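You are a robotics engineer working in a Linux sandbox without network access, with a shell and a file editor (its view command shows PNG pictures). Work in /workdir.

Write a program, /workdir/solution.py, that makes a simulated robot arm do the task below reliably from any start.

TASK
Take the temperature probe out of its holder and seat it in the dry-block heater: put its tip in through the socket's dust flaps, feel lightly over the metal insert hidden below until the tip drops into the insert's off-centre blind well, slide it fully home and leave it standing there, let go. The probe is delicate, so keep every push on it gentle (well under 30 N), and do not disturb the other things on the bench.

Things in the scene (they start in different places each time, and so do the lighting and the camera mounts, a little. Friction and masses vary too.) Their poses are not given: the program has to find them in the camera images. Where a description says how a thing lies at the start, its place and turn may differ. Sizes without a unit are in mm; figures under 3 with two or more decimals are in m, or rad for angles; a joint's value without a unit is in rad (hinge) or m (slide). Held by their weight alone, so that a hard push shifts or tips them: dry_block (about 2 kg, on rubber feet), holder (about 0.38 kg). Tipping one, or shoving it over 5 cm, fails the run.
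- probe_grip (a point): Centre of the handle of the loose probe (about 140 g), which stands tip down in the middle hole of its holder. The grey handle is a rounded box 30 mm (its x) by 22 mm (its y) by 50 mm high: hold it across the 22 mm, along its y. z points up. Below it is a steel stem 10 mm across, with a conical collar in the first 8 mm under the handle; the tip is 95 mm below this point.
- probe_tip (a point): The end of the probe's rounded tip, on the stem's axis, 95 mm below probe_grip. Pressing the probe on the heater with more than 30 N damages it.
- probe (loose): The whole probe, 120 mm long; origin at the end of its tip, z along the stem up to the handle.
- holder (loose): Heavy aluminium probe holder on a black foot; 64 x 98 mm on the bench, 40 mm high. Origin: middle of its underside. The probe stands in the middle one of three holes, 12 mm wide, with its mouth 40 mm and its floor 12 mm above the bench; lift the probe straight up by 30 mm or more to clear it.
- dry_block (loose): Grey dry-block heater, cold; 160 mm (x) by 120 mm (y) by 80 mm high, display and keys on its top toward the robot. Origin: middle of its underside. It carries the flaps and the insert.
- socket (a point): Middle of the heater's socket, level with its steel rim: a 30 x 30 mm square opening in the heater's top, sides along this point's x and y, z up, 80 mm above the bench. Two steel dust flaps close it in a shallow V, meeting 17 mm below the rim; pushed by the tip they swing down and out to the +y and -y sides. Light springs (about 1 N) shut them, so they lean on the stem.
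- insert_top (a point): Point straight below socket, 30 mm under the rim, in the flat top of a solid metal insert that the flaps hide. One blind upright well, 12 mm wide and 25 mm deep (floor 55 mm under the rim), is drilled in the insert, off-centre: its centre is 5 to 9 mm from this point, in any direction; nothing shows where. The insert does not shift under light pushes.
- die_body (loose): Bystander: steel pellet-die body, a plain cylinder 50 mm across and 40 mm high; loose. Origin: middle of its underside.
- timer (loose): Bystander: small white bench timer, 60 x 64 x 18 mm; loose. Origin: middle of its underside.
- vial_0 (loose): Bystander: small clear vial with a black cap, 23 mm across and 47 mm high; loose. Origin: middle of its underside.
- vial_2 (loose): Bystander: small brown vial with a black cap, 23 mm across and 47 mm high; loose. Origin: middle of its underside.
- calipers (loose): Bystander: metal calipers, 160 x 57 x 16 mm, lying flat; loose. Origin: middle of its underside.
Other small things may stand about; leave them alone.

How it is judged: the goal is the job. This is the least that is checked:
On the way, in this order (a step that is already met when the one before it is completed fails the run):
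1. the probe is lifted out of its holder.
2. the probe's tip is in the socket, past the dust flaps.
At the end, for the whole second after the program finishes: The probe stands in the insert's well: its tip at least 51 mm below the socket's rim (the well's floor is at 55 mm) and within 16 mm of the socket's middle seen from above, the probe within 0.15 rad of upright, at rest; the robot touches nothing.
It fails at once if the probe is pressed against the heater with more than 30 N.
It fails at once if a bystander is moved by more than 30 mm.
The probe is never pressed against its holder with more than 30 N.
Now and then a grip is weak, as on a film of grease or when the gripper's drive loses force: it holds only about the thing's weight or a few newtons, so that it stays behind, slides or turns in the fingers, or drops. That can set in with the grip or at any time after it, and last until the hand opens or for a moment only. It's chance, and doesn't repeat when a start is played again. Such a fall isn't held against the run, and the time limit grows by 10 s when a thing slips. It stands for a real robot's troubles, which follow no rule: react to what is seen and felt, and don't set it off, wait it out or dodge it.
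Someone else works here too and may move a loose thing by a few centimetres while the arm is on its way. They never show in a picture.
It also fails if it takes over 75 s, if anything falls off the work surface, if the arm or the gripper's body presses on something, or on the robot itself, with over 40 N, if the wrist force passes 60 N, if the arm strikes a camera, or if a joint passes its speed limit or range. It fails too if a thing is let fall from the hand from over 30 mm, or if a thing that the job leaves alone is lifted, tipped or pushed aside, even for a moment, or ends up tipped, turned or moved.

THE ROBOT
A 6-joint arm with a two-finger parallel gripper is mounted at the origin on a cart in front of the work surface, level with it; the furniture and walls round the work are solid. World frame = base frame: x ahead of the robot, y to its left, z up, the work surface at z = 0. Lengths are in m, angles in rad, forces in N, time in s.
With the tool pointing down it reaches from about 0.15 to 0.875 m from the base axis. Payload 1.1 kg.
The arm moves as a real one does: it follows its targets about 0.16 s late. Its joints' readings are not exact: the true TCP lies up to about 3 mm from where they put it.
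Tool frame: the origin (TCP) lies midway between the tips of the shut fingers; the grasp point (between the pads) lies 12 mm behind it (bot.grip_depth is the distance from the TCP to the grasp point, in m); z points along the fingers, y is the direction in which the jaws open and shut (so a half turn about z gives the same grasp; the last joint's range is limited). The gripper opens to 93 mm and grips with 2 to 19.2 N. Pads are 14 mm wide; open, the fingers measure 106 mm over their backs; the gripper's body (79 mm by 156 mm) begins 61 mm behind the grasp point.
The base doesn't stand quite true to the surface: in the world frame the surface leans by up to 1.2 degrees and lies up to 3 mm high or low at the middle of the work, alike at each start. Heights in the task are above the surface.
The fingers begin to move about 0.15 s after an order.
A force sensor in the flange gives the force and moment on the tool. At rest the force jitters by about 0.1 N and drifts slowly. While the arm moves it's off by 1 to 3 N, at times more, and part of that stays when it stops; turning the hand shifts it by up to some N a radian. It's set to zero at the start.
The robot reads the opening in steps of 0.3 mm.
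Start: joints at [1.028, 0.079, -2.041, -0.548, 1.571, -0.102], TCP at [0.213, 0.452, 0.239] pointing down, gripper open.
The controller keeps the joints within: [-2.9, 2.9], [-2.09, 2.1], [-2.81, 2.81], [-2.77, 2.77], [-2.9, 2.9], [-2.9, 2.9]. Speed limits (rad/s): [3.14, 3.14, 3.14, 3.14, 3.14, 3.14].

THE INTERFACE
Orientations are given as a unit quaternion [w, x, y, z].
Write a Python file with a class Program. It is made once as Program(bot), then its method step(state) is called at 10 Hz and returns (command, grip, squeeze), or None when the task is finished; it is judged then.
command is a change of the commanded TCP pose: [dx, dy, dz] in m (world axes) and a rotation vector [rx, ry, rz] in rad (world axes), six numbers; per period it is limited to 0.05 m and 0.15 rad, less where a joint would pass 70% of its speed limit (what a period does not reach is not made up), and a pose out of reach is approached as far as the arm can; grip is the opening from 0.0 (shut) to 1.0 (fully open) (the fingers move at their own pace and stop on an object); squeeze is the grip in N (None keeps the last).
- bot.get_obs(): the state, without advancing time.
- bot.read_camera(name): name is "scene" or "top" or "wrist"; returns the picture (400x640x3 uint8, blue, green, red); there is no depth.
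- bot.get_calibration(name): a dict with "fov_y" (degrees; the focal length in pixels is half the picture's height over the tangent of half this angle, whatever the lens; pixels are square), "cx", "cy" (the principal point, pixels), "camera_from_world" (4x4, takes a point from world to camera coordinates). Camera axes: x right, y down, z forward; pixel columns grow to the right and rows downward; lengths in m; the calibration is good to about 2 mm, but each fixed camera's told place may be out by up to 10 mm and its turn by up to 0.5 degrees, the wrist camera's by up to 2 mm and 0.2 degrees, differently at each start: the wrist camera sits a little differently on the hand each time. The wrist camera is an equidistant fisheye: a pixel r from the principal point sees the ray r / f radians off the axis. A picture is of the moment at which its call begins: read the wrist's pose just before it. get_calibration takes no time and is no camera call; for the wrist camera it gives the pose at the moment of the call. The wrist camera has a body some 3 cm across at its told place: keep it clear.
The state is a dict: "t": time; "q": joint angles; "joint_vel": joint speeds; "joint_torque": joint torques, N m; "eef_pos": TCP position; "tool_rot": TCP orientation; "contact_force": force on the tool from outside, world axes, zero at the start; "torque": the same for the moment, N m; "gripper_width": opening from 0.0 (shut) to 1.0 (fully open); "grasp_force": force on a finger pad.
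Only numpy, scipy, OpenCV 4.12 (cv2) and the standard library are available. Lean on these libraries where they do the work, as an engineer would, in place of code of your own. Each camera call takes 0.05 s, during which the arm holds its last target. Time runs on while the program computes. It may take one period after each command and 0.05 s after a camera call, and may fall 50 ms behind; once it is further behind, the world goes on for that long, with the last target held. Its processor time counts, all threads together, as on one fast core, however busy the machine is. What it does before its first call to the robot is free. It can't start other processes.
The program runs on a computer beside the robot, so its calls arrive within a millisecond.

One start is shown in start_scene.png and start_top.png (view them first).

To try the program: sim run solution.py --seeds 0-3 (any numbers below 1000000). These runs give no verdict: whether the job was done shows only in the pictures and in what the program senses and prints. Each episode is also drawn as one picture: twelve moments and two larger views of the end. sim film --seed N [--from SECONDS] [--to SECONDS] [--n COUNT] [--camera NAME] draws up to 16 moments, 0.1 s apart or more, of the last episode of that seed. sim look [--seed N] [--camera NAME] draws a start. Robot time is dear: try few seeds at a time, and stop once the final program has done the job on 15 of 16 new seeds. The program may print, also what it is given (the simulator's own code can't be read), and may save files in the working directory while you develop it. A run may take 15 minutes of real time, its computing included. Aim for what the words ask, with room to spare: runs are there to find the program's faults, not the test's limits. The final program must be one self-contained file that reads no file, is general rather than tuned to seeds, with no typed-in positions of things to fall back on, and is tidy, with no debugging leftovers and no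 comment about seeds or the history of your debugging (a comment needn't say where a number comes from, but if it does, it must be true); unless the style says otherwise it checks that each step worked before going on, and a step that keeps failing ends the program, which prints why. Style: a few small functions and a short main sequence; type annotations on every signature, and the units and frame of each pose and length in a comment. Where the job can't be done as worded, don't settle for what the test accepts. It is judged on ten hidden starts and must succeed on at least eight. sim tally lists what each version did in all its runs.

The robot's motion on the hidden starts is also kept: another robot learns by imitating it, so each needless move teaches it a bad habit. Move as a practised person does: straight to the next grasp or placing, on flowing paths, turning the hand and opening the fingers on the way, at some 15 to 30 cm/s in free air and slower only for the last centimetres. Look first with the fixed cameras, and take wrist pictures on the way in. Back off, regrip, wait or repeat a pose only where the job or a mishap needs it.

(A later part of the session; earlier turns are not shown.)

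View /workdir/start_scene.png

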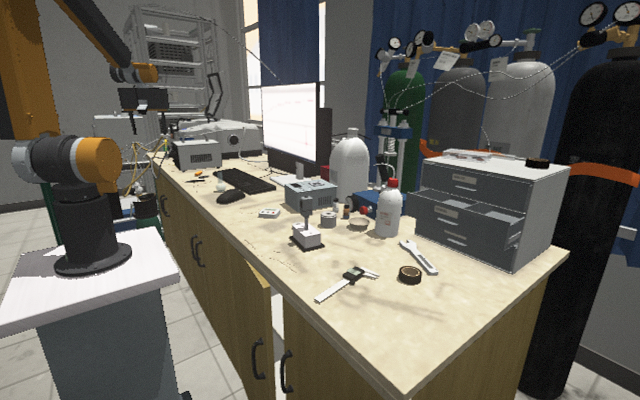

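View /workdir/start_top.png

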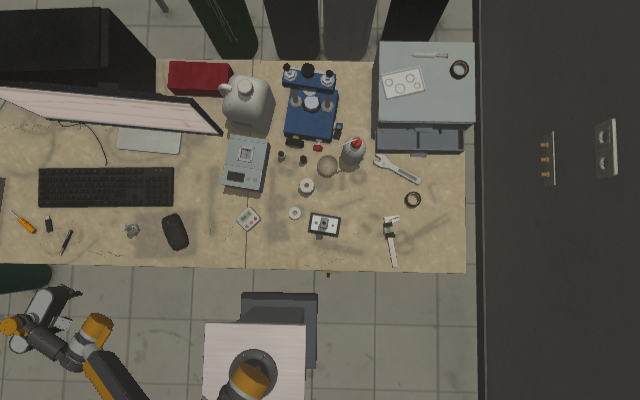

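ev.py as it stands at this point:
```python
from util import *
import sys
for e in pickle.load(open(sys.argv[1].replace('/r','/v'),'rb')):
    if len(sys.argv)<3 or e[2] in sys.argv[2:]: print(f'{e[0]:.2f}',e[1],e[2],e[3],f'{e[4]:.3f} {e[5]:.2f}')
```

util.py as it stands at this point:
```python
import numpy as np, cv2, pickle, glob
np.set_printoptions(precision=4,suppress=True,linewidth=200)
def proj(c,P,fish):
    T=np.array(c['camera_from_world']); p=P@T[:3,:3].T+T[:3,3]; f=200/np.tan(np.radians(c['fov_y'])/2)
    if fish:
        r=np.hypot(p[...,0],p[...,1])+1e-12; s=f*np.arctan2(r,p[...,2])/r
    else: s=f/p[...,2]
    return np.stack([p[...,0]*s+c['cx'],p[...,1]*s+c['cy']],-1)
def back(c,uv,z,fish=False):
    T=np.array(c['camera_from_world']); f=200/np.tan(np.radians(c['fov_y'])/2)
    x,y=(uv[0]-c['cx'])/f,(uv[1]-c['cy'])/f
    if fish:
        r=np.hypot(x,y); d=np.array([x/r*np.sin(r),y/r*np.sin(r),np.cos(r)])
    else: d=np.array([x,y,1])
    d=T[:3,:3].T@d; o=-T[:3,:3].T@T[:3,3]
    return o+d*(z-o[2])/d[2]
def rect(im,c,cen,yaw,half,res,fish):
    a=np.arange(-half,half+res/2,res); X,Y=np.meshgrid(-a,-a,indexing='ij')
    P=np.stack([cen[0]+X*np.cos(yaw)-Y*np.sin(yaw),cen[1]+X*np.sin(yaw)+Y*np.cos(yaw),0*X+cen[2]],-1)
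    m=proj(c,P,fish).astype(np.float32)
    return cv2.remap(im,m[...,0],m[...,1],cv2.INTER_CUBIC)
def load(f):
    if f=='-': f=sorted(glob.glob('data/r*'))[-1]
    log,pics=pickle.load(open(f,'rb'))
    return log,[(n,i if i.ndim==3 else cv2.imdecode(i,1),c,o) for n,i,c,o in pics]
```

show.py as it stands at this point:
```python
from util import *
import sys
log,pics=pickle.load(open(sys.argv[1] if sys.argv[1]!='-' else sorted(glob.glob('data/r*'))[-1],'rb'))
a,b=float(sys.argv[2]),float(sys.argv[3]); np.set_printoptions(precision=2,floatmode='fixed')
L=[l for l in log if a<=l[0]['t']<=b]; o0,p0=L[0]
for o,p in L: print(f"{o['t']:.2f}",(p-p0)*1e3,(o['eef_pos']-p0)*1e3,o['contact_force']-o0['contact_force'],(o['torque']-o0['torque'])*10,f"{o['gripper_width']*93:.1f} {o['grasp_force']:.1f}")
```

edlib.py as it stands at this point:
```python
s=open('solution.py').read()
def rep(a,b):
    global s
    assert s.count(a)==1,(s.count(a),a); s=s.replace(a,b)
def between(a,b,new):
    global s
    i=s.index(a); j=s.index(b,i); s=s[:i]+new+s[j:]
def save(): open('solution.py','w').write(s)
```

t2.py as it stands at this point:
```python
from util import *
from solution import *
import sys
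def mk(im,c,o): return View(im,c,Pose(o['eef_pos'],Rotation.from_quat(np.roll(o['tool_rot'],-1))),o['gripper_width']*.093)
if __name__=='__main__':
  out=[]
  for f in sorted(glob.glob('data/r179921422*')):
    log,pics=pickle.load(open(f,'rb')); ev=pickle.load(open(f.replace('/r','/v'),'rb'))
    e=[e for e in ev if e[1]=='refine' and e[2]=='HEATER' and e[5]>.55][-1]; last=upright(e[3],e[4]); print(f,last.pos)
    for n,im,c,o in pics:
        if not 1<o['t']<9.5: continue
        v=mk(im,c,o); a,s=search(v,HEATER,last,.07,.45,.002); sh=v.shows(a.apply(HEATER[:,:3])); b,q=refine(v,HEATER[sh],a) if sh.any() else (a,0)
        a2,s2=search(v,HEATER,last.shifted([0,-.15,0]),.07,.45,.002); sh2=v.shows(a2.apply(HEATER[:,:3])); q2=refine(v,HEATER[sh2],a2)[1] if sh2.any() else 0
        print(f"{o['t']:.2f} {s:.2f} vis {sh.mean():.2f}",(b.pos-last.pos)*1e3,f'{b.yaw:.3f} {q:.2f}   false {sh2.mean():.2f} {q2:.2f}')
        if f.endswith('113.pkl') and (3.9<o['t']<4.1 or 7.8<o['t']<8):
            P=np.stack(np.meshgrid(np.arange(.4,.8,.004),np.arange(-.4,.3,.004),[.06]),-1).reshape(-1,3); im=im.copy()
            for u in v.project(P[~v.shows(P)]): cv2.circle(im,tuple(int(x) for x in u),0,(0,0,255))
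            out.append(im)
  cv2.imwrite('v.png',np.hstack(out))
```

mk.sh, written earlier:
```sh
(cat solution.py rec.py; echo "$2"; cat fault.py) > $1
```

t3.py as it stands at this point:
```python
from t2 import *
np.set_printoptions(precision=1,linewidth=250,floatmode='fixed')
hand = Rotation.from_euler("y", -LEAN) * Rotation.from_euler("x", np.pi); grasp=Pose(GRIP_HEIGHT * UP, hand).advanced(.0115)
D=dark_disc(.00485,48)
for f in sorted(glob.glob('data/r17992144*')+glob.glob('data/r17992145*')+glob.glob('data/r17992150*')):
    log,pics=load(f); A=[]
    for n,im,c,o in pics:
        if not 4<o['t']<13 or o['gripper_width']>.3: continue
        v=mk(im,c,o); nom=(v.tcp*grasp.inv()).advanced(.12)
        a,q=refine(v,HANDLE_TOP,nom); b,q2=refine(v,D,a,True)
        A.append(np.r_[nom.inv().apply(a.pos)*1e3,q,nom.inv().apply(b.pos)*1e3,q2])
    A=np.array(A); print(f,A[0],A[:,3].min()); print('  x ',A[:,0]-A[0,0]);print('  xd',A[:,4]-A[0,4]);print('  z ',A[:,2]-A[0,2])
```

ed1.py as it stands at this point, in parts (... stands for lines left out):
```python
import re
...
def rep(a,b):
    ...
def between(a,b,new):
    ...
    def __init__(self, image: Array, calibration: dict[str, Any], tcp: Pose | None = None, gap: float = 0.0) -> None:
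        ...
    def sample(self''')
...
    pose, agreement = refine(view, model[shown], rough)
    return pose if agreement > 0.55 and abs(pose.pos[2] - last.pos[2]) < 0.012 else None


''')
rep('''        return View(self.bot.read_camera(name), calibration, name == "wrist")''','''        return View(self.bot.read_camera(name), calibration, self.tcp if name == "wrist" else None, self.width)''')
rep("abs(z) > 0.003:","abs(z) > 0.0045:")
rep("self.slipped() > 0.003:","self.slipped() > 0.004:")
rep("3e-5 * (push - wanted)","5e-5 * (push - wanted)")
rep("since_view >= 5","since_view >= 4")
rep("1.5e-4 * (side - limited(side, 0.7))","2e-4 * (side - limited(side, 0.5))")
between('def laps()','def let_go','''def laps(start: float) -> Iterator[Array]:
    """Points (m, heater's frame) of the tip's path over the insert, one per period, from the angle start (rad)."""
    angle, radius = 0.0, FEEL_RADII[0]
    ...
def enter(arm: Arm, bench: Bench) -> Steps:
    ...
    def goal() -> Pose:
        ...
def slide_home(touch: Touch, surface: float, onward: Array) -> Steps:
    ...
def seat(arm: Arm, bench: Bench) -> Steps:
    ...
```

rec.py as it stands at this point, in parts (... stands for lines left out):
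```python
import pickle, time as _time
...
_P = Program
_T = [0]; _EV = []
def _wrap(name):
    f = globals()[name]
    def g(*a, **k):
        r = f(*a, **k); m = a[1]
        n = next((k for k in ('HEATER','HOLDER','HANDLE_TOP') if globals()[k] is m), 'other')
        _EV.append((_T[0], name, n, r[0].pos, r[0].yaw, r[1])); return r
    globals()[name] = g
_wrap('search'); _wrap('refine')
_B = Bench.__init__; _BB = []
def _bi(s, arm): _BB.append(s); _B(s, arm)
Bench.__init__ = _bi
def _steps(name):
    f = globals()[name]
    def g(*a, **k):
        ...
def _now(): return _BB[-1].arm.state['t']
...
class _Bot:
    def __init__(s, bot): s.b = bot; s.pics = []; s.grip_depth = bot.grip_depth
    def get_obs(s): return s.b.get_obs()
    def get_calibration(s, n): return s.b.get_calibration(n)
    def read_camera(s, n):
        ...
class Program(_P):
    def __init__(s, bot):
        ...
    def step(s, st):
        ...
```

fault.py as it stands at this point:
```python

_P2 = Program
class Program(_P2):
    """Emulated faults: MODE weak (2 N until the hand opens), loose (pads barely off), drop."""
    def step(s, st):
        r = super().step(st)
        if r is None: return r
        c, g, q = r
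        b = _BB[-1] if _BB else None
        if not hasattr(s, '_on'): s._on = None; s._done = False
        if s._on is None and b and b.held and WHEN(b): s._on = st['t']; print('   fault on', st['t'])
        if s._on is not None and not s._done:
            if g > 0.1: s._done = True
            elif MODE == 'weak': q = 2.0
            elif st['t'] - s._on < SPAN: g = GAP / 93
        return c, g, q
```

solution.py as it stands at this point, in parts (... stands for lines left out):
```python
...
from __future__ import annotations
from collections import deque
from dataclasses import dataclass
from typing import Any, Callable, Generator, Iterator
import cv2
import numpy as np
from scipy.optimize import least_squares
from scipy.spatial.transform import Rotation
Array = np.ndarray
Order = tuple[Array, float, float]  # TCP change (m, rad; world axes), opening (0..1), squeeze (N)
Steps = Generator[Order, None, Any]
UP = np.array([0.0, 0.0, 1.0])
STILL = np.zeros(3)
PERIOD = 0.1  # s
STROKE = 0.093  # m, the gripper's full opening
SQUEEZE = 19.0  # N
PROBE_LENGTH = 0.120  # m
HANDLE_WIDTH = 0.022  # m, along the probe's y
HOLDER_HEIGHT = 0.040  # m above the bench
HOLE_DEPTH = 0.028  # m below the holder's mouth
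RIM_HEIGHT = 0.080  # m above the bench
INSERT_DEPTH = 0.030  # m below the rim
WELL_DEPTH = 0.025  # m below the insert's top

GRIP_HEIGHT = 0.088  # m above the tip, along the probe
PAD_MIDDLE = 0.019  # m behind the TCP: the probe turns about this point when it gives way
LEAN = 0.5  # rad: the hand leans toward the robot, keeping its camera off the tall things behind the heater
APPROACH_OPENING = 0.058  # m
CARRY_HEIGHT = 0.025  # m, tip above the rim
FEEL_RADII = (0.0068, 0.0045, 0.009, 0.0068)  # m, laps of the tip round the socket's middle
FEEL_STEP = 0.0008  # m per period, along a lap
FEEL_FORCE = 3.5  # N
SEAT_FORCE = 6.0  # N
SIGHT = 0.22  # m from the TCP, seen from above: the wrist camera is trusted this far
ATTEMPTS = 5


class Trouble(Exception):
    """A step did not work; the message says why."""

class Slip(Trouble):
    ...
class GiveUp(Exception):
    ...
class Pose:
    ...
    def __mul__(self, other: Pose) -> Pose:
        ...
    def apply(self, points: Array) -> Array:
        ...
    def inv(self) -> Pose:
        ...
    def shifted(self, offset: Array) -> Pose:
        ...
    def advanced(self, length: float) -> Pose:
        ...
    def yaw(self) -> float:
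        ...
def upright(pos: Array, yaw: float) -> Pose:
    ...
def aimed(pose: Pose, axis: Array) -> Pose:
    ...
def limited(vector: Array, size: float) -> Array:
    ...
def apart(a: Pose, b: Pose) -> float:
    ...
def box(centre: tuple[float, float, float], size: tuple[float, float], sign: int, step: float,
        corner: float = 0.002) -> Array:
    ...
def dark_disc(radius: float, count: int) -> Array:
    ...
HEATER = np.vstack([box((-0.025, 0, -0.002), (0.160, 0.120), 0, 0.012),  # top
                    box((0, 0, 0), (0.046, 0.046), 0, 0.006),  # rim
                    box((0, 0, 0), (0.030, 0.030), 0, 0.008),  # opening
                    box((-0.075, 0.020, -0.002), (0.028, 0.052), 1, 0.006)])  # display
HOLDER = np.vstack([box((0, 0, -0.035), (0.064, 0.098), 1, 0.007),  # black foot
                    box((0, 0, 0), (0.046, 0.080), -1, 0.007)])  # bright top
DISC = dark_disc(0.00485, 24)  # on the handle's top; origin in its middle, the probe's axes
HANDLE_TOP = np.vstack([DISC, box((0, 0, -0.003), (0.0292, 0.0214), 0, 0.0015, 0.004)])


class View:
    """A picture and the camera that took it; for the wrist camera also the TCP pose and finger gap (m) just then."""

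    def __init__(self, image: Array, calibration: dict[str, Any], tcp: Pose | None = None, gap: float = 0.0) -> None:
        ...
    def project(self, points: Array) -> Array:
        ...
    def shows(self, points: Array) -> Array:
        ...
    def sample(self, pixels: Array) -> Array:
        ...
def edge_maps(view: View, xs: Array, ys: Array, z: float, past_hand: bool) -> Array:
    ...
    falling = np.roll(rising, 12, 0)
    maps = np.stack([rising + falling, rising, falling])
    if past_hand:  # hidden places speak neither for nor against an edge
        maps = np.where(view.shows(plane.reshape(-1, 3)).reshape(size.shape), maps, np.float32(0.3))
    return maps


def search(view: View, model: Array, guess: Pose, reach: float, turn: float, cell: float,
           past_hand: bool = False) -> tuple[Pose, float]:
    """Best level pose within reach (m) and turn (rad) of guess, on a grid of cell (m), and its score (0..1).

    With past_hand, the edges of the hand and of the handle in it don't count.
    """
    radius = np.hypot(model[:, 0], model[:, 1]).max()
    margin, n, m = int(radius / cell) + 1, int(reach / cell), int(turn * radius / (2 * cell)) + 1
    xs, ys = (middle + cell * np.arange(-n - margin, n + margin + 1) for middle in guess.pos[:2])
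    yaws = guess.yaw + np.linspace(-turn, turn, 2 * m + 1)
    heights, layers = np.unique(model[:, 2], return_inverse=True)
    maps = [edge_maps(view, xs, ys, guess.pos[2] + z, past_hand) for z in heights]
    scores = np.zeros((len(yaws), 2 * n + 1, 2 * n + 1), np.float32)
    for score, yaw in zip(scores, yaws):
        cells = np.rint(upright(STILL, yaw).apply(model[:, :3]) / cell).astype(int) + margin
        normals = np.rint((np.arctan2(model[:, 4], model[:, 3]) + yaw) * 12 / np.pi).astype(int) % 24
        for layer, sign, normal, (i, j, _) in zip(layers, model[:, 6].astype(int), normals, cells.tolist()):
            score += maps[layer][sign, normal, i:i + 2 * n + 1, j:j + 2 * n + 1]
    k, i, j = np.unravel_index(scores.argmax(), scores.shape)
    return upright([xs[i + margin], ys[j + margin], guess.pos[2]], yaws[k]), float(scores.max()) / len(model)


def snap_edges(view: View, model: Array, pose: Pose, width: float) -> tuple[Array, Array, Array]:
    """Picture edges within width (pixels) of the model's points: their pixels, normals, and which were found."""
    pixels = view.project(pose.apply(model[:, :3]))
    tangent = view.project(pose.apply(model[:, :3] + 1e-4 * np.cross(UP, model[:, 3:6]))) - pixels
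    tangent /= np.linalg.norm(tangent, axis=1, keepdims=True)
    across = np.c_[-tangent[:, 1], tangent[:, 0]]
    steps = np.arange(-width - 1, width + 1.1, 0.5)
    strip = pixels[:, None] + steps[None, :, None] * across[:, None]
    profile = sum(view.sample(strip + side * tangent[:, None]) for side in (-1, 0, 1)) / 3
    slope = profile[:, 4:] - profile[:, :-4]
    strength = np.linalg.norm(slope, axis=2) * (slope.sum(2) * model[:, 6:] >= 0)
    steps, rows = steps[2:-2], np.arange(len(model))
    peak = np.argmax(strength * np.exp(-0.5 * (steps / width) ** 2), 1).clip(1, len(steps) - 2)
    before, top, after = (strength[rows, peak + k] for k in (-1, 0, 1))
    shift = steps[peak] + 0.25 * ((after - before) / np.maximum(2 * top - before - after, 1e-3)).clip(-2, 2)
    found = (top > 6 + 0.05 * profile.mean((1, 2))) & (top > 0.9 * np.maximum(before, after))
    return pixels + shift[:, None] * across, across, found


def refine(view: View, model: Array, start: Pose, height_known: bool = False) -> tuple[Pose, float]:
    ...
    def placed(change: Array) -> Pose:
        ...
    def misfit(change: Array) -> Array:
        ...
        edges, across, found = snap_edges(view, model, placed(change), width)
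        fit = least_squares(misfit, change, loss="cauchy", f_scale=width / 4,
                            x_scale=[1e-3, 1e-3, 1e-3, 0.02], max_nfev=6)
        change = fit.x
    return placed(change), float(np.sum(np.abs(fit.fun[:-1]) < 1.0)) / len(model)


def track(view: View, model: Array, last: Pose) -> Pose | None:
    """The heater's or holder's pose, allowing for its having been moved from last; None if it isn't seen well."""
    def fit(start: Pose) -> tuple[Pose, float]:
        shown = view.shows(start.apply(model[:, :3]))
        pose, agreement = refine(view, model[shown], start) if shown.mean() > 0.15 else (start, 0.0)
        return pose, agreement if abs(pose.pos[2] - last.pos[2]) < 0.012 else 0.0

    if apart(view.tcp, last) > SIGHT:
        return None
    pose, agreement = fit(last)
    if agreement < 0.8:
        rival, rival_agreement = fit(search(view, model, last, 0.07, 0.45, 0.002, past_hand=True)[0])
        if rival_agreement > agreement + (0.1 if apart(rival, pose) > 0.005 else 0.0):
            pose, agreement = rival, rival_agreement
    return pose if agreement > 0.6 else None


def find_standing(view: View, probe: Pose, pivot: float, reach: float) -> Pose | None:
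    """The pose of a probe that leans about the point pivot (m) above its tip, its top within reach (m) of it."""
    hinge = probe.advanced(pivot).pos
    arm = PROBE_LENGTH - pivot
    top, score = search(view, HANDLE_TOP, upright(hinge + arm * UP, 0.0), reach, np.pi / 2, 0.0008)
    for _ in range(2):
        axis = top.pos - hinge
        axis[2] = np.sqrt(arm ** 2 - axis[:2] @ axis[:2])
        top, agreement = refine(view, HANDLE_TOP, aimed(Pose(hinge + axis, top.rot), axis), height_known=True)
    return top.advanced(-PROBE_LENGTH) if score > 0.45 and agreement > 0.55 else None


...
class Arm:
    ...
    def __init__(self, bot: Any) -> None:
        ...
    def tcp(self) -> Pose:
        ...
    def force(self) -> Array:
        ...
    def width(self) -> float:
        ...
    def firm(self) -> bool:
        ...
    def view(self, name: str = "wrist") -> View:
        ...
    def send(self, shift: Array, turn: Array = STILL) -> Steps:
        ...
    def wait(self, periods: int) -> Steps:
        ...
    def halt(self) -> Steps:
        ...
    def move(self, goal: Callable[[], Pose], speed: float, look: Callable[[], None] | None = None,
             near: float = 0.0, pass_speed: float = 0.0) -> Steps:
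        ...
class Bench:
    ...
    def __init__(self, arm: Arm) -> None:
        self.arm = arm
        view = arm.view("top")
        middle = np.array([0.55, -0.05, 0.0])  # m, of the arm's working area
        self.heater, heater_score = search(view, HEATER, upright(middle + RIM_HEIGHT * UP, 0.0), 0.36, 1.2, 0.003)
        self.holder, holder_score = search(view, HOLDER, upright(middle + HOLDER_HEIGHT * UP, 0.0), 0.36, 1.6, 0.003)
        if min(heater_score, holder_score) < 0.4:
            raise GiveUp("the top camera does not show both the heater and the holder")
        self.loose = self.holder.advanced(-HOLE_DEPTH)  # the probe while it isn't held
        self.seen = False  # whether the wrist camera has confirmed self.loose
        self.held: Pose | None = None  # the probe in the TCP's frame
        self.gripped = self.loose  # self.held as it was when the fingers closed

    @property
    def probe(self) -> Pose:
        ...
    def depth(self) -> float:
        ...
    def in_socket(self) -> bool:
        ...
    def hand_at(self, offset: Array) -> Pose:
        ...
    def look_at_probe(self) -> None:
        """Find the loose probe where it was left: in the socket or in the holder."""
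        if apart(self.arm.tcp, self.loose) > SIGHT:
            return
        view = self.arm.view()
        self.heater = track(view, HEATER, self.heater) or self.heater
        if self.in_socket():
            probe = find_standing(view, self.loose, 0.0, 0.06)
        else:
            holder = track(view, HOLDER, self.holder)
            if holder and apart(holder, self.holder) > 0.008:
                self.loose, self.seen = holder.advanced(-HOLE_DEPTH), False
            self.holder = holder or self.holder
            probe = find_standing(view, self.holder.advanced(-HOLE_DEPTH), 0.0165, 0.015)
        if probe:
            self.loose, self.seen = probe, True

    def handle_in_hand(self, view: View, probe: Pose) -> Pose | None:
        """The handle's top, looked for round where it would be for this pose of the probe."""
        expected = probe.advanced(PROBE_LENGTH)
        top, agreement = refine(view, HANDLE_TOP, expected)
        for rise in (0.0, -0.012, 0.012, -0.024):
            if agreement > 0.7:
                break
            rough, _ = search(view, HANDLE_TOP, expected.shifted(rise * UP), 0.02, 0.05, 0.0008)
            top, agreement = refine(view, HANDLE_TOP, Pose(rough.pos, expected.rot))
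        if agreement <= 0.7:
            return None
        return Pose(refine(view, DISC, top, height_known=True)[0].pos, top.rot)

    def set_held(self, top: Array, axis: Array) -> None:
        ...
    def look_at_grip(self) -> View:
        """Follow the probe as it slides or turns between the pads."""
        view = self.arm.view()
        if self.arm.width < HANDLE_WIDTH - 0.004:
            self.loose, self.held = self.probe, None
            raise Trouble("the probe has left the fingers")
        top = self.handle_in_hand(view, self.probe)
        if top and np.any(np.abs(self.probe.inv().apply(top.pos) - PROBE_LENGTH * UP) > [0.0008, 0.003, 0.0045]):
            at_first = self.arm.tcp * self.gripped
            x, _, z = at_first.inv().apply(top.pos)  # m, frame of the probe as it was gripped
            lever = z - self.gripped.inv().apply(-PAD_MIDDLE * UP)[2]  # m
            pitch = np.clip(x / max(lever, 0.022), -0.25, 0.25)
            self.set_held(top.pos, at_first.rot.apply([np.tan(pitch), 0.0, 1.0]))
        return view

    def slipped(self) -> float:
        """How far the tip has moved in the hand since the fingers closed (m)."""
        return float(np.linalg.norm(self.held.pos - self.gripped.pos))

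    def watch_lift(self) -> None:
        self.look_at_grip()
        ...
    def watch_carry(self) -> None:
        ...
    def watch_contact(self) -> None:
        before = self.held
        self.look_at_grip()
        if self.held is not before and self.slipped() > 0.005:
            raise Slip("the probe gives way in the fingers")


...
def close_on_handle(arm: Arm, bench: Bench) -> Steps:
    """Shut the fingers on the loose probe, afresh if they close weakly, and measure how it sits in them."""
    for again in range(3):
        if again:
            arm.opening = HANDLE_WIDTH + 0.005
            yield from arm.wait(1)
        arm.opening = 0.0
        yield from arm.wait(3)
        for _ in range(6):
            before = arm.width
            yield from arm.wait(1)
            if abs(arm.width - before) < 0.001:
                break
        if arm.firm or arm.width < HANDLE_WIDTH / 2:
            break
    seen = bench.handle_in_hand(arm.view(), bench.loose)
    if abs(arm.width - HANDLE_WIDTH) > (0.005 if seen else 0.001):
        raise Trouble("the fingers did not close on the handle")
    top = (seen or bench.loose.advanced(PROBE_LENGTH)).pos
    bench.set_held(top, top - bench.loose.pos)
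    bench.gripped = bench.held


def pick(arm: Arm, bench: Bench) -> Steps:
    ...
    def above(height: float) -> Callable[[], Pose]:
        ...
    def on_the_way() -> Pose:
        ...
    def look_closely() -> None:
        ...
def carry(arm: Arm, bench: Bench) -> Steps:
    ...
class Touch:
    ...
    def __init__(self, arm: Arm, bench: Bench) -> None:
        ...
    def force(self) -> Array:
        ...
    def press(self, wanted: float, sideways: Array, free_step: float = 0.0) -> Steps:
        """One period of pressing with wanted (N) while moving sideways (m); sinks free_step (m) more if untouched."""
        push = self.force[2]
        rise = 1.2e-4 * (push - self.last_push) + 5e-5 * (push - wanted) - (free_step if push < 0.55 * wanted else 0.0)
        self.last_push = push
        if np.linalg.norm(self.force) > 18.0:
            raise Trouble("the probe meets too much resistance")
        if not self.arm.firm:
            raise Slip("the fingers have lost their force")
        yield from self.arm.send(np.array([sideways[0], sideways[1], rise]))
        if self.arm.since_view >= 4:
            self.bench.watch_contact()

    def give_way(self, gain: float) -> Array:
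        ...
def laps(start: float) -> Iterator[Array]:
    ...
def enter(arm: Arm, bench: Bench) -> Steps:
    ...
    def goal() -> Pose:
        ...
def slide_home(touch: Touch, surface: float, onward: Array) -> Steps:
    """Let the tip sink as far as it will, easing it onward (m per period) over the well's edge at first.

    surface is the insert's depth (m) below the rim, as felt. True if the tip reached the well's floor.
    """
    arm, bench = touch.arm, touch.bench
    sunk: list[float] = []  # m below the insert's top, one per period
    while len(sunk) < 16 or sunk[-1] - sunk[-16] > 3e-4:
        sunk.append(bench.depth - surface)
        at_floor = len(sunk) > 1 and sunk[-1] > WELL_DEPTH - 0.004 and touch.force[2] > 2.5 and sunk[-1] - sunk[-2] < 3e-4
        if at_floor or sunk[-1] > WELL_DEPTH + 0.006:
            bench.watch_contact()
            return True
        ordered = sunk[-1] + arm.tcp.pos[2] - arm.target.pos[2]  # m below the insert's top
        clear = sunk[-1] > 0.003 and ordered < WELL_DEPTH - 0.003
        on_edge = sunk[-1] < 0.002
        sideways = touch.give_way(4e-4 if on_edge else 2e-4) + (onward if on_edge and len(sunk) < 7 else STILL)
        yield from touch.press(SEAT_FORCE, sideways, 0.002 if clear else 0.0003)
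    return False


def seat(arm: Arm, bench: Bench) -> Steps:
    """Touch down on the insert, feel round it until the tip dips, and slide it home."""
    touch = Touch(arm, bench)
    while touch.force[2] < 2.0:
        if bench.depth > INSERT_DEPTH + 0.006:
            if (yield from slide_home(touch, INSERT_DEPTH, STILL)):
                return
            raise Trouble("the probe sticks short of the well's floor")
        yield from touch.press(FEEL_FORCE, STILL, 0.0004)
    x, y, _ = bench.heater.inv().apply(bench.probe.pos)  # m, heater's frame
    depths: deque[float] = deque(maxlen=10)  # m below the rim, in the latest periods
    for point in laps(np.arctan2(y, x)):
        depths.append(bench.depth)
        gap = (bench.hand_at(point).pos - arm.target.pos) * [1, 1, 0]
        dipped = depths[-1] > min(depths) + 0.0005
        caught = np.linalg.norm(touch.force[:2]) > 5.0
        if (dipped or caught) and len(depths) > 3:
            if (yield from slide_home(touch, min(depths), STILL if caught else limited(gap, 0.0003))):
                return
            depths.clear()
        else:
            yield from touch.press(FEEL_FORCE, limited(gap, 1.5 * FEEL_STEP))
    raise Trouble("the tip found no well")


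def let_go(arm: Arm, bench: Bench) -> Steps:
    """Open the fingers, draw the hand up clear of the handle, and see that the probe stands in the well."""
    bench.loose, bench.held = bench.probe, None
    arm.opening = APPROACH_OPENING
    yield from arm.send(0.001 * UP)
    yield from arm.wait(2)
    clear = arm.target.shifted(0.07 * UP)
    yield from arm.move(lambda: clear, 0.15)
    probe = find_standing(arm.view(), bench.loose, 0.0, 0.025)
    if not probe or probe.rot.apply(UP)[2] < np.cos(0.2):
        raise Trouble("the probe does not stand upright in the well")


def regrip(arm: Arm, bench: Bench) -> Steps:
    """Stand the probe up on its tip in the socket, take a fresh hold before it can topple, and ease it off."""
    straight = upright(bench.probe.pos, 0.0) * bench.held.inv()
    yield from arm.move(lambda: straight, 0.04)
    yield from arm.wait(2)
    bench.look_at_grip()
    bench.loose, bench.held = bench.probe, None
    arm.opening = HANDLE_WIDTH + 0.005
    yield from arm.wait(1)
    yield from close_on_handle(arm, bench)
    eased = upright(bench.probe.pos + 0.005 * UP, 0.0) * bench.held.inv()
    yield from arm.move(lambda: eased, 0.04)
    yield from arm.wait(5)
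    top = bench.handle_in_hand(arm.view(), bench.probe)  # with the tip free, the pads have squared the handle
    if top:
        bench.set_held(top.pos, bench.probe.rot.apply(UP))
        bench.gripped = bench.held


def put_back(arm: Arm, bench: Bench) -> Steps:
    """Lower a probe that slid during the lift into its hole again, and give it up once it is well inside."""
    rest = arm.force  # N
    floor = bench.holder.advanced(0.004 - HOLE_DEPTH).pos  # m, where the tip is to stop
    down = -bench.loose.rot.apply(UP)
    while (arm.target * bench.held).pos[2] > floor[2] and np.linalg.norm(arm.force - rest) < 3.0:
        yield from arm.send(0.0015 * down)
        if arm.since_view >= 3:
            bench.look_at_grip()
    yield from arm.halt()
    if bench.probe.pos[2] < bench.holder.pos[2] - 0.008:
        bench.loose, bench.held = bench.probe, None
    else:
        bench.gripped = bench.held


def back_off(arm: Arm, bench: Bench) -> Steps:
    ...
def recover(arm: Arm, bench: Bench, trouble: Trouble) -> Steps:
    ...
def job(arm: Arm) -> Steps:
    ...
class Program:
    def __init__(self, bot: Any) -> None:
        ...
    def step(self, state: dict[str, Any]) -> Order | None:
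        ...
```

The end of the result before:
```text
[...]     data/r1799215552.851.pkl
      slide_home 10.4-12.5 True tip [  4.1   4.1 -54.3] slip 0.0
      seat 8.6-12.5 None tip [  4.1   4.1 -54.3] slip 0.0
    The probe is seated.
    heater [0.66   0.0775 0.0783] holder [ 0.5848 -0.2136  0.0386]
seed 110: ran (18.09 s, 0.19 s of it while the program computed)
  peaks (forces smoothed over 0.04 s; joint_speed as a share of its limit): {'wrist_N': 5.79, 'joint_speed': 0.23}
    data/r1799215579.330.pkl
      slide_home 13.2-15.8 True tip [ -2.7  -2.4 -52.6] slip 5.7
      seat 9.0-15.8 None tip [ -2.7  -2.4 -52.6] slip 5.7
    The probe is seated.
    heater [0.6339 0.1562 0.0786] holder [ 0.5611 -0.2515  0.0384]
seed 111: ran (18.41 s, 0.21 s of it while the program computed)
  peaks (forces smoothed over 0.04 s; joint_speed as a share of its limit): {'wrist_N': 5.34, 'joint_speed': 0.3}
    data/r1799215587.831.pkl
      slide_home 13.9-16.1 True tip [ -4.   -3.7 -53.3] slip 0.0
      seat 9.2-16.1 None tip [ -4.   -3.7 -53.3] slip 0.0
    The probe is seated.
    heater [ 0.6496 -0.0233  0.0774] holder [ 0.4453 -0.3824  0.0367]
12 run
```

```bash
cd /workdir; sed -i "s/glob.glob('data\/r17992144\*')+glob.glob('data\/r17992145\*')+glob.glob('data\/r17992150\*')/['data\/r1799215546.264.pkl','data\/r1799215579.330.pkl']/; s/<13 or/<17.5 or/" t3.py; python3 t3.py; python3 ev.py data/r1799215518.796.pkl | head -3; python3 -c "
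from util import *
log,pics=load('data/r1799215518.796.pkl')
a=cv2.resize(pics[0][1][100:300,140:440],None,fx=4,fy=4,interpolation=cv2.INTER_CUBIC)
c=[]
for f in ['data/r1799215546.264.pkl','data/r1799215579.330.pkl']:
    log,pics=load(f)
    c.append(np.hstack([cv2.resize(min(pics,key=lambda p:abs(p[3]['t']-t))[1][225:325,300:400],None,fx=2,fy=2,interpolation=cv2.INTER_CUBIC) for t in (5,5.6,6.6,7.5,9,15)]))
cv2.imwrite('v.png',np.vstack([a]+c))"
```

View /workdir/v.png

```text
data/r1799215546.264.pkl [-0.4 -0.3 -4.8  0.9 -0.4 -0.3 -4.8  0.9] 0.7702702702702703
  x  [0.0 0.0 0.0 0.2 0.4 0.4 0.3 0.3 0.3 0.3 0.3 0.3 0.5 0.5 0.4 0.2 0.2 0.3 0.2 0.3 0.2 0.3 0.2 0.2 0.1 0.0 0.4 0.3 0.4 0.5]
  xd [ 0.0  0.0 -0.0  0.2  0.1  0.1  0.1  0.1  0.0  0.1  0.0  0.0  0.2  0.2 -0.1 -0.0 -0.0  0.0  0.0  0.1  0.1  0.0  0.0  0.0 -0.1 -0.1  0.0 -0.0  0.1  0.1]
  z  [ 0.0 -0.2 -0.6  4.9  1.6  1.3  1.5  2.0  1.6  1.6  1.4  1.3  1.0  1.0  1.4  1.8  1.5  1.8  1.3  1.7  1.1  1.9  1.4  1.4  1.1  1.0  1.4  1.4  1.3  1.0]
data/r1799215579.330.pkl [-0.1 -0.1 -0.3  0.8 -0.1 -0.3 -0.3  1.0] 0.7972972972972973
  x  [ 0.0 -1.3 -1.3 -1.2 -1.2 -1.2 -1.2 -1.7 -1.3 -1.3 -1.3 -1.2 -1.3 -1.2 -1.2 -1.2 -1.3 -1.3 -1.5 -1.5 -1.5 -1.5 -1.6 -1.7 -1.5 -1.5 -1.5 -1.4]
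  xd [ 0.0 -1.4 -1.4 -1.4 -1.4 -1.4 -1.4 -1.5 -1.4 -1.4 -1.4 -1.4 -1.4 -1.4 -1.4 -1.4 -1.5 -1.5 -1.5 -1.5 -1.5 -1.5 -1.6 -1.6 -1.5 -1.5 -1.5 -1.4]
  z  [ 0.0 -1.3 -2.1 -1.4 -1.8 -1.7 -1.4 -3.7 -1.9 -1.8 -1.7 -1.7 -2.1 -1.7 -1.9 -1.5 -1.6 -1.8 -3.4 -3.1 -2.6 -2.6 -2.7 -2.9 -3.3 -3.2 -3.5 -3.2]
0.00 search HEATER [0.67 0.01 0.08] -0.000 0.59
0.00 search HOLDER [0.427 0.256 0.04 ] -1.100 0.42
0.89 refine other [0.4232 0.2604 0.0478] -1.110 0.16
```

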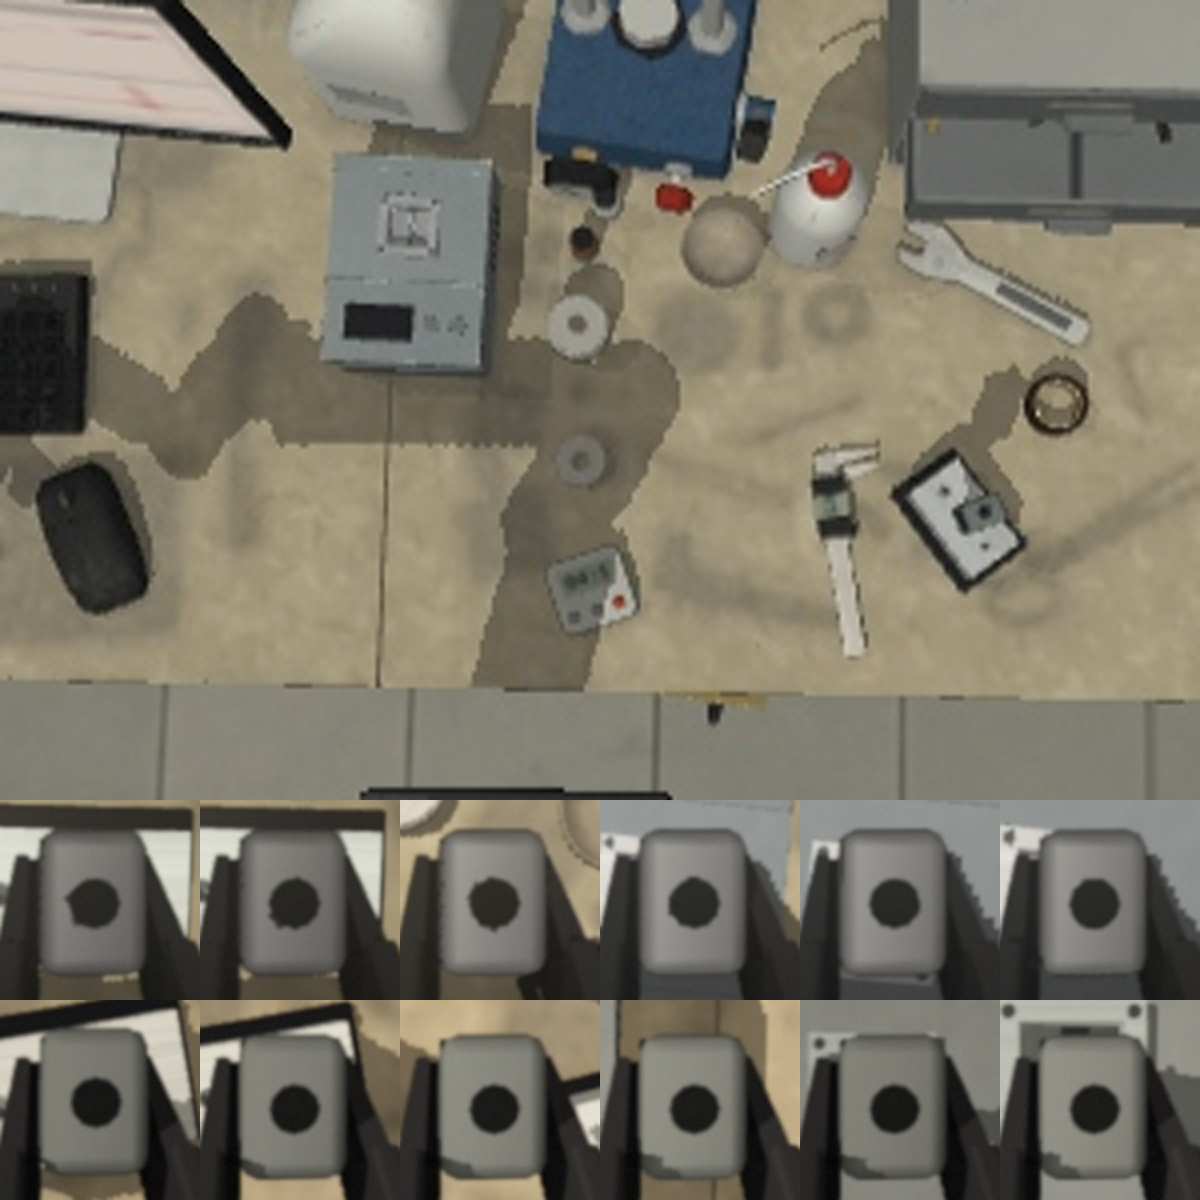

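```bash
cd /workdir; python3 show.py data/r1799215579.330.pkl 4.1 6; python3 ev.py data/r1799215579.330.pkl | awk '$1>2.8 && $1<6'; python3 - <<'E'
from util import *
for f in sorted(glob.glob('data/r17992154[7-9]*')+glob.glob('data/r17992155*')):
    log,pics=pickle.load(open(f,'rb')); ev=pickle.load(open(f.replace('/r','/v'),'rb'))
    tg=[p[3]['t'] for p in pics if p[3]['gripper_width']<.3]
    if not tg: continue
    pre=[e for e in ev if e[0]<tg[0] and e[2]=='HANDLE_TOP' and e[1]=='refine'][1::2]; top=[e for e in ev if e[0]==tg[0] and e[2]=='HANDLE_TOP'][0]
    last=[e for e in ev if e[2]=='HANDLE_TOP' and e[1]=='refine'][-1]
    Q=np.array([l[0]['q'] for l in log])
    print(f[-11:],np.array([e[4] for e in pre]).round(2),np.array([e[5] for e in pre]).round(2),round(top[4],2),((top[3]-pre[-1][3])*1e3).round(1),'end',round(last[5],2),'q3',Q[:,2].min().round(2),'q4',Q[:,3].min().round(2))
E
```

```text
4.19 [0.00 0.00 0.00] [ 1.63  0.59 15.04] [0.00 0.00 0.00] [0.00 0.00 0.00] 57.9 0.0
4.29 [-0.25 -0.35 -0.34] [0.66 0.43 6.22] [ 0.18 -1.43 -0.48] [0.12 0.10 0.08] 57.9 0.0
4.44 [-0.25 -0.35 -0.34] [-0.04  0.31  0.54] [-0.52 -0.70 -0.08] [ 0.20 -0.08 -0.06] 57.9 0.0
4.54 [-0.25 -0.35 -0.34] [ 0.07 -0.07  0.54] [-0.24 -0.40 -0.12] [ 0.09 -0.17 -0.10] 57.9 0.0
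4.64 [-0.25 -0.35 -0.34] [ 0.07 -0.35  0.60] [-0.29 -0.73  0.18] [ 0.05 -0.18 -0.14] 57.9 0.0
4.74 [-0.25 -0.35 -0.34] [-0.09 -0.29  0.40] [-0.36 -0.56 -0.15] [ 0.12 -0.13 -0.15] 51.7 0.0
4.84 [-0.25 -0.35 -0.34] [-0.13 -0.27  0.28] [-0.26 -0.64 -0.27] [ 0.13 -0.08 -0.09] 26.0 0.0
4.94 [-0.25 -0.35 -0.34] [-0.11 -0.27  0.28] [-0.28 -0.72  0.07] [-0.31 -0.08 -0.12] 21.9 19.0
5.04 [ 0.50 -0.43  7.62] [-0.11 -0.28  0.26] [-0.46 -0.80  0.31] [-0.39 -0.11 -0.16] 21.9 19.0
5.19 [ 1.98 -0.60 23.55] [-0.09 -0.19  0.23] [-0.15 -0.74  0.43] [ 0.07 -0.63 -0.08] 21.9 18.5
5.29 [ 3.46 -0.76 39.48] [-0.93  0.26  2.15] [-0.03 -0.86 -3.15] [-1.14  0.84 -0.37] 21.9 18.5
5.39 [ 4.94 -0.92 55.41] [-0.50 -0.02 13.30] [-0.48  0.14 -2.21] [-0.05  1.05 -0.01] 21.9 19.0
5.54 [ 6.43 -1.09 71.34] [ 2.21 -1.17 35.24] [ 0.65 -1.42 -3.05] [ 0.04  0.84 -0.05] 21.9 19.0
5.64 [ 8.26  5.67 83.28] [ 3.08 -0.93 46.69] [ 0.79 -0.30 -2.32] [0.02 1.11 0.00] 21.9 19.0
5.74 [10.42 19.24 91.03] [ 4.68 -0.93 61.67] [ 0.84 -1.16 -2.64] [-0.33  1.05 -0.07] 21.9 19.0
5.89 [12.87 39.49 94.39] [ 7.61  4.41 80.46] [-1.17 -1.03 -1.90] [-0.37  1.07 -0.10] 21.9 19.0
5.99 [15.50 64.36 94.52] [ 9.83 13.19 87.74] [-0.37 -2.08 -2.27] [-0.33  0.70 -0.30] 21.9 19.0
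2.89 refine other [ 0.5604 -0.2503  0.0381] 0.306 0.74
2.89 search HOLDER [ 0.5612 -0.2537  0.0374] 0.242 0.55
2.89 refine other [ 0.5604 -0.2503  0.0381] 0.306 0.75
2.89 search HANDLE_TOP [ 0.57   -0.2511  0.1301] 0.196 0.75
2.89 refine HANDLE_TOP [ 0.5704 -0.2517  0.1297] 0.122 0.95
2.89 refine HANDLE_TOP [ 0.5704 -0.2517  0.1297] 0.122 0.95
3.24 refine other [ 0.5612 -0.2506  0.0401] 0.306 0.89
3.24 search HANDLE_TOP [ 0.5708 -0.2514  0.1321] 0.196 0.60
3.24 refine HANDLE_TOP [ 0.5707 -0.2517  0.1317] 0.155 0.78
3.24 refine HANDLE_TOP [ 0.5707 -0.2517  0.1317] 0.152 0.78
3.59 refine other [ 0.5614 -0.2509  0.0389] 0.306 0.95
3.59 search HANDLE_TOP [ 0.571  -0.2517  0.1309] 0.098 0.72
3.59 refine HANDLE_TOP [ 0.5712 -0.2521  0.1305] 0.141 0.69
3.59 refine HANDLE_TOP [ 0.5712 -0.2521  0.1305] 0.141 0.69
3.94 refine other [ 0.5613 -0.2511  0.0388] 0.306 0.81
3.94 search HANDLE_TOP [ 0.5709 -0.2519  0.1308] 0.196 0.74
3.94 refine HANDLE_TOP [ 0.5709 -0.2523  0.1303] 0.135 0.84
3.94 refine HANDLE_TOP [ 0.5709 -0.2523  0.1303] 0.135 0.82
4.29 refine other [ 0.5611 -0.2515  0.0384] 0.308 0.70
4.29 search HOLDER [ 0.5613 -0.2531  0.0388] 0.306 0.52
4.29 refine other [ 0.5611 -0.2515  0.0384] 0.308 0.68
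4.29 search HANDLE_TOP [ 0.5715 -0.2523  0.1304] 0.196 0.78
4.29 refine HANDLE_TOP [ 0.5707 -0.2527  0.1299] 0.132 0.84
4.29 refine HANDLE_TOP [ 0.5706 -0.2526  0.13  ] 0.134 0.81
5.04 refine HANDLE_TOP [ 0.5706 -0.2526  0.1303] 0.131 0.80
5.04 refine other [ 0.5706 -0.2528  0.1303] -0.616 1.00
5.39 refine HANDLE_TOP [ 0.5691 -0.2527  0.1421] 0.137 0.92
5.39 refine other [ 0.569  -0.2528  0.1421] -0.666 1.00
5.74 refine HANDLE_TOP [ 0.5739 -0.2535  0.19  ] 0.138 0.96
5.74 refine other [ 0.5739 -0.2537  0.19  ] -0.600 1.00
476.290.pkl [-0.08 -0.08 -0.16 -0.13 -0.09 -0.08] [0.84 0.82 0.69 0.84 0.78 0.86] -0.08 [-0.3 -0.7 -2.6] end 0.68 q3 -2.44 q4 -1.69
476.304.pkl [0.23 0.27 0.28 0.29 0.28] [0.65 0.64 0.8  0.95 0.82] 0.28 [-0.1 -0.7 -2.3] end 0.72 q3 -2.57 q4 -1.81
476.364.pkl [ 0.01 -0.01  0.1   0.02  0.    0.02] [0.88 0.81 0.5  0.92 0.86 0.77] 0.02 [-0.3  0.3 -1.1] end 0.88 q3 -2.57 q4 -1.8
476.441.pkl [0.29 0.36 0.32 0.34 0.36 0.35] [0.69 0.81 0.72 0.86 0.84 0.93] 0.36 [-0.2 -0.2 -3.6] end 0.82 q3 -2.29 q4 -1.61
515.936.pkl [ 0.03  0.01 -0.06  0.02  0.01] [0.86 0.88 0.74 0.97 0.92] 0.01 [-0.1 -0.1 -2.6] end 0.78 q3 -2.59 q4 -1.88
516.465.pkl [ 0.08  0.07 -1.6   0.12  0.04  0.08] [0.95 0.91 0.47 0.65 0.57 0.8 ] 0.08 [-0.4 -2.2 -3.8] end 0.68 q3 -2.55 q4 -1.52
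536.722.pkl [1.18 0.81 0.76 0.75 0.77] [0.   0.49 0.96 0.78 0.78] 0.77 [ 0.6 -1.  -2.5] end 0.55 q3 -2.41 q4 -1.9
546.264.pkl [ 1.08 -0.81  0.89  0.79  0.8   0.82] [0.   0.3  0.85 0.8  0.92 0.88] 0.82 [-0.4 -0.5 -4.2] end 0.78 q3 -2.33 q4 -1.69
552.851.pkl [-0.17 -0.19 -0.14 -0.16 -0.16 -0.16] [0.95 0.91 0.84 0.89 0.85 0.97] -0.19 [-0.6 -1.7 -1.6] end 0.78 q3 -2.32 q4 -1.56
579.330.pkl [0.12 0.12 0.15 0.14 0.13 0.13] [0.88 0.95 0.78 0.69 0.82 0.81] 0.13 [-0.   0.   0.3] end 0.76 q3 -2.36 q4 -1.49
587.831.pkl [0.35 0.37 0.37 0.36 0.36 0.36] [0.51 0.93 0.62 0.74 0.88 0.96] 0.37 [ 0.1 -0.4 -0. ] end 0.96 q3 -2.46 q4 -1.61
```

```bash
cd /workdir; python3 - <<'E'
from edlib import *
rep('''def search(view: View, model: Array, guess: Pose, reach: float, turn: float, cell: float,
           past_hand: bool = False) -> tuple[Pose, float]:
    """Best level pose within reach (m) and turn (rad) of guess, on a grid of cell (m), and its score (0..1).
''','''def search(view: View, model: Array, guess: Pose, reach: float | Array, turn: float, cell: float,
           past_hand: bool = False) -> Pose:
    """Best level pose within reach (m, along x and y) and turn (rad) of guess, on a grid of cell (m).
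''')
between("    margin, n, m =","def snap_edges",'''    margin = int(radius / cell) + 1  # cells
    nx, ny = (np.broadcast_to(reach, 2) / cell).astype(int)
    xs, ys = (middle + cell * np.arange(-n - margin, n + margin + 1) for middle, n in zip(guess.pos, (nx, ny)))
    yaws = guess.yaw + np.linspace(-turn, turn, 2 * int(turn * radius / (2 * cell)) + 3)
    heights, layers = np.unique(model[:, 2], return_inverse=True)
    maps = [edge_maps(view, xs, ys, guess.pos[2] + z, past_hand) for z in heights]
    scores = np.zeros((len(yaws), 2 * nx + 1, 2 * ny + 1), np.float32)
    for score, yaw in zip(scores, yaws):
        cells = np.rint(upright(ZERO, yaw).apply(model[:, :3]) / cell).astype(int) + margin
        normals = np.rint((np.arctan2(model[:, 4], model[:, 3]) + yaw) * 12 / np.pi).astype(int) % 24
        for layer, sign, normal, (i, j, _) in zip(layers, model[:, 6].astype(int), normals, cells.tolist()):
            score += maps[layer][sign, normal, i:i + 2 * nx + 1, j:j + 2 * ny + 1]
    k, i, j = np.unravel_index(scores.argmax(), scores.shape)
    return upright([xs[i + margin], ys[j + margin], guess.pos[2]], yaws[k])


''')
rep("past_hand=True)[0])","past_hand=True))")
rep("rough, _ = search(view, HANDLE_TOP","rough = search(view, HANDLE_TOP")
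rep("top, score = search(","top = search(")
rep('''    return top.advanced(-PROBE_LENGTH) if score > 0.45 and agreement > 0.55 else None''','''    disc_agreement = refine(view, DISC, top, height_known=True)[1]
    return top.advanced(-PROBE_LENGTH) if agreement > 0.45 and disc_agreement > 0.7 else None''')
rep("np.sqrt(arm ** 2 - axis[:2] @ axis[:2])","np.sqrt(max(length ** 2 - axis[:2] @ axis[:2], 1e-4))")
rep("    arm = PROBE_LENGTH - pivot\n","    length = PROBE_LENGTH - pivot  # m, from the hinge to the top\n")
rep("hinge + arm * UP","hinge + length * UP")
rep("    hinge = probe.advanced(pivot).pos\n","    hinge = probe.advanced(pivot).pos  # m\n")
rep('''def track(''','''def find_on_bench(view: View, model: Array, height: float, name: str) -> Pose:
    """The pose of the thing whose origin is height (m) above the bench, anywhere in the working area."""
    middle = upright([*WORK_AREA.mean(1), height], 0.0)
    rough = search(view, model, middle, np.ptp(WORK_AREA, axis=1) / 2, np.pi / 2, 0.003)
    pose, agreement = refine(view, model, rough, height_known=True)
    if agreement < 0.6:
        raise GiveUp(f"the top camera does not show the {name}")
    return pose


def track(''')
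between("        middle = np.array([0.55","        self.loose = self.holder",'''        self.heater = find_on_bench(view, HEATER, RIM_HEIGHT, "heater")
        self.holder = find_on_bench(view, HOLDER, HOLDER_HEIGHT, "holder")
''')
rep("GRIP_HEIGHT = 0.088","WORK_AREA = np.array([[0.28, 0.82], [-0.62, 0.42]])  # m, the x and y ranges that are searched\nGRIP_HEIGHT = 0.088")
rep('''when the fingers closed

    @property''','''when the fingers closed
        self.shift = ZERO  # m, of the handle's top since then, in the frame self.gripped

    @property''')
between("            self.loose, self.held = self.probe, None\n            raise Trouble","    def slipped",'''            self.release()
            if not self.in_socket() and apart(self.loose, self.holder) > 0.04:
                raise GiveUp("the probe has fallen from the fingers, away from its holder and the socket")
            raise Trouble("the probe has left the fingers")
        top = self.handle_in_hand(view, self.probe)
        if top:
            at_first = self.arm.tcp * self.gripped
            seen = at_first.inv().apply(top.pos) - PROBE_LENGTH * UP  # m, like self.shift
            shift = np.where(np.abs(seen - self.shift) > SHIFT_NOISE, seen, self.shift)
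            shift[np.abs(seen) < SHIFT_NOISE / 2] = 0.0
            if np.any(shift != self.shift):
                self.shift = shift
                lever = PROBE_LENGTH + shift[2] - self.gripped.inv().apply(-PAD_MIDDLE * UP)[2]  # m, pads to top
                slope = np.clip(shift[0] / max(lever, 0.022), -0.25, 0.25)
                self.set_held(at_first.apply(shift + PROBE_LENGTH * UP), at_first.rot.apply([slope, 0.0, 1.0]))
        return view

    def accept_hold(self) -> None:
        """Measure slips from the way the probe sits in the hand now."""
        self.gripped, self.shift = self.held, ZERO

    def release(self) -> None:
        self.loose, self.held = self.probe, None

''')
import edlib
edlib.s=edlib.s.replace("bench.gripped = bench.held","bench.accept_hold()").replace("bench.loose, bench.held = bench.probe, None","bench.release()").replace("STILL","ZERO")
rep("SIGHT = 0.22","SHIFT_NOISE = np.array([0.0008, 0.002, 0.0045])  # m, probe's axes: smaller shifts seen in the hand are ignored\nSIGHT = 0.22")
rep("self.slipped() > 0.005:","self.slipped() > 0.004:")
rep("find_standing(view, self.loose, 0.0, 0.06)","find_standing(view, self.loose, 0.0, 0.03)")
rep('''            bench.watch_contact()
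            return True
''','''            bench.look_at_grip()
            if bench.depth - surface < WELL_DEPTH - 0.004:
                raise Slip("the hand went down but the probe did not")
            return True
''')
rep("(bench.hand_at(point).pos - arm.target.pos) * [1, 1, 0]","(bench.heater.apply(point) - (arm.target * bench.held).pos) * [1, 1, 0]  # m")
save()
s=open('rec.py').read().replace("_wrap('search'); ","");open('rec.py','w').write(s)
E
cat > t6.py <<'E'
from t2 import *
import time, solution as S
cv2.setNumThreads(1); np.set_printoptions(precision=2)
A=[]; _r=S.refine
def r(*a,**k):
    x=_r(*a,**k); A.append(round(x[1],2)); return x
S.refine=r
c0=load('data/r1799215518.796.pkl')[1][0][2]; Q=[]
ims=[(cv2.imread(f),c0) for f in glob.glob('data/top*.png')]; ends=[]
for f in sorted(glob.glob('data/r17992154*')+glob.glob('data/r17992155*')+glob.glob('data/r17992145*')):
    log,pics=load(f); ims.append(pics[0][1:3]); ends.append((f,pics[-1]))
for im,c in ims:
    v=View(im,c); A.clear(); t=time.time(); a=find_on_bench(v,HEATER,.08,'he'); b=find_on_bench(v,HOLDER,.04,'ho'); Q.append([*A,time.time()-t,*a.pos[:2],*b.pos[:2],a.yaw])
Q=np.array(Q); print(len(Q),Q.min(0),Q.max(0))
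hand = Rotation.from_euler("y", -LEAN) * Rotation.from_euler("x", np.pi); grasp=Pose(GRIP_HEIGHT * UP, hand).advanced(.0115)
for f,p in ends:
    v=mk(*p[1:]); lo=(Pose(v.tcp.pos-.062*UP,v.tcp.rot)*grasp.inv()); A.clear(); x=find_standing(v,lo,0,.025); print(f[-11:],A,x and round(np.arccos(x.rot.apply(UP)[2]),3))
E
OMP_NUM_THREADS=1 python3 t6.py; sh mk.sh f1.py "MODE='weak'; WHEN=lambda b: b.depth>.028";  sed -i "s/elif MODE == 'weak': q = 2.0/elif MODE == 'weak': q = 2.0/" fault.py; cat > hide.py <<'E'
Arm.firm = property(lambda s: True)
E
cat hide.py >> f1.py; sim run f1.py --seeds 106-108 | grep -v drawn
```

```text
41 [ 0.75  0.91  0.2   0.48 -0.04  0.4  -0.42 -0.31] [ 0.93  1.    0.29  0.69  0.18  0.63 -0.13  0.31]
533.972.pkl [0.66, 0.66, 1.0] 0.09
533.973.pkl [0.57, 0.58, 1.0] 0.006
533.990.pkl [0.59, 0.65, 0.92] 0.009
534.066.pkl [0.72, 0.68, 1.0] 0.008
579.346.pkl [0.64, 0.66, 1.0] 0.007
476.290.pkl [0.68, 0.68, 1.0] 0.088
476.304.pkl [0.7, 0.72, 1.0] 0.104
476.364.pkl [0.88, 0.89, 1.0] 0.115
476.441.pkl [0.82, 0.84, 1.0] 0.115
515.936.pkl [0.82, 0.82, 1.0] 0.114
516.465.pkl [0.68, 0.66, 1.0] 0.011
518.796.pkl [0.26, 0.26, 0.0] None
536.722.pkl [0.53, 0.55, 1.0] 0.014
546.264.pkl [0.89, 0.89, 1.0] 0.101
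552.851.pkl [0.78, 0.78, 1.0] 0.126
579.330.pkl [0.89, 0.89, 1.0] 0.054
587.831.pkl [0.68, 0.7, 1.0] 0.009
seed 106: ran (25.63 s, 0.28 s of it while the program computed)
  peaks (forces smoothed over 0.04 s; joint_speed as a share of its limit): {'wrist_N': 4.68, 'joint_speed': 0.21}
  printed:
    data/r1799215742.668.pkl
      pick 0.0-5.6 None tip [-197.7 -424.2  -71.2] slip 0.0
       fault on 5.6333
      carry 5.6-8.9 None tip [ -4.5 -12.8  26.8] slip 0.0
    At 15.7 s: the probe gives way in the fingers.
      regrip 16.1-17.8 None tip [  4.8   5.3 -22.9] slip 0.0
      slide_home 20.7-23.3 True tip [ -6.5   3.6 -53.4] slip 0.0
      seat 17.8-23.3 None tip [ -6.5   3.6 -53.4] slip 0.0
    The probe is seated.
    heater [0.6706 0.0185 0.0785] holder [ 0.4609 -0.4121  0.0368]
seed 107: ran (24.16 s, 0.31 s of it while the program computed)
  peaks (forces smoothed over 0.04 s; joint_speed as a share of its limit): {'wrist_N': 5.28, 'joint_speed': 0.4}
  printed:
    data/r1799215742.658.pkl
      pick 0.0-4.9 None tip [  11.8 -272.5  -73.4] slip 0.0
       fault on 4.9083
      carry 4.9-7.0 None tip [  3.9 -23.   27.5] slip 0.0
      slide_home 10.2-13.4 False tip [  4.8   3.3 -33.2] slip 0.0
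    At 14.4 s: the probe gives way in the fingers.
      regrip 14.8-16.6 None tip [  3.9   8.  -25.5] slip 0.0
      slide_home 19.4-21.9 True tip [ -6.2   2.2 -56. ] slip 0.0
      seat 16.6-21.9 None tip [ -6.2   2.2 -56. ] slip 0.0
    The probe is seated.
    heater [0.5036 0.0386 0.0772] holder [ 0.5646 -0.2256  0.0375]
seed 108: ran (15.17 s, 0.22 s of it while the program computed)
  peaks (forces smoothed over 0.04 s; joint_speed as a share of its limit): {'wrist_N': 4.11, 'joint_speed': 0.4}; upsets: ['dry_block was moved 27 mm at 2.0 s']
  printed:
    data/r1799215742.580.pkl
      pick 0.0-5.2 None tip [ -29.9 -318.9  -76.2] slip 0.0
       fault on 5.1667
      carry 5.2-7.5 None tip [ -0.3 -18.2  27.1] slip 0.0
      slide_home 10.7-12.9 True tip [  4.8  -0.  -56.4] slip 3.9
      seat 8.6-12.9 None tip [  4.8  -0.  -56.4] slip 3.9
    The probe is seated.
    heater [0.6054 0.0293 0.076 ] holder [ 0.5456 -0.2858  0.0365]
3 run
```

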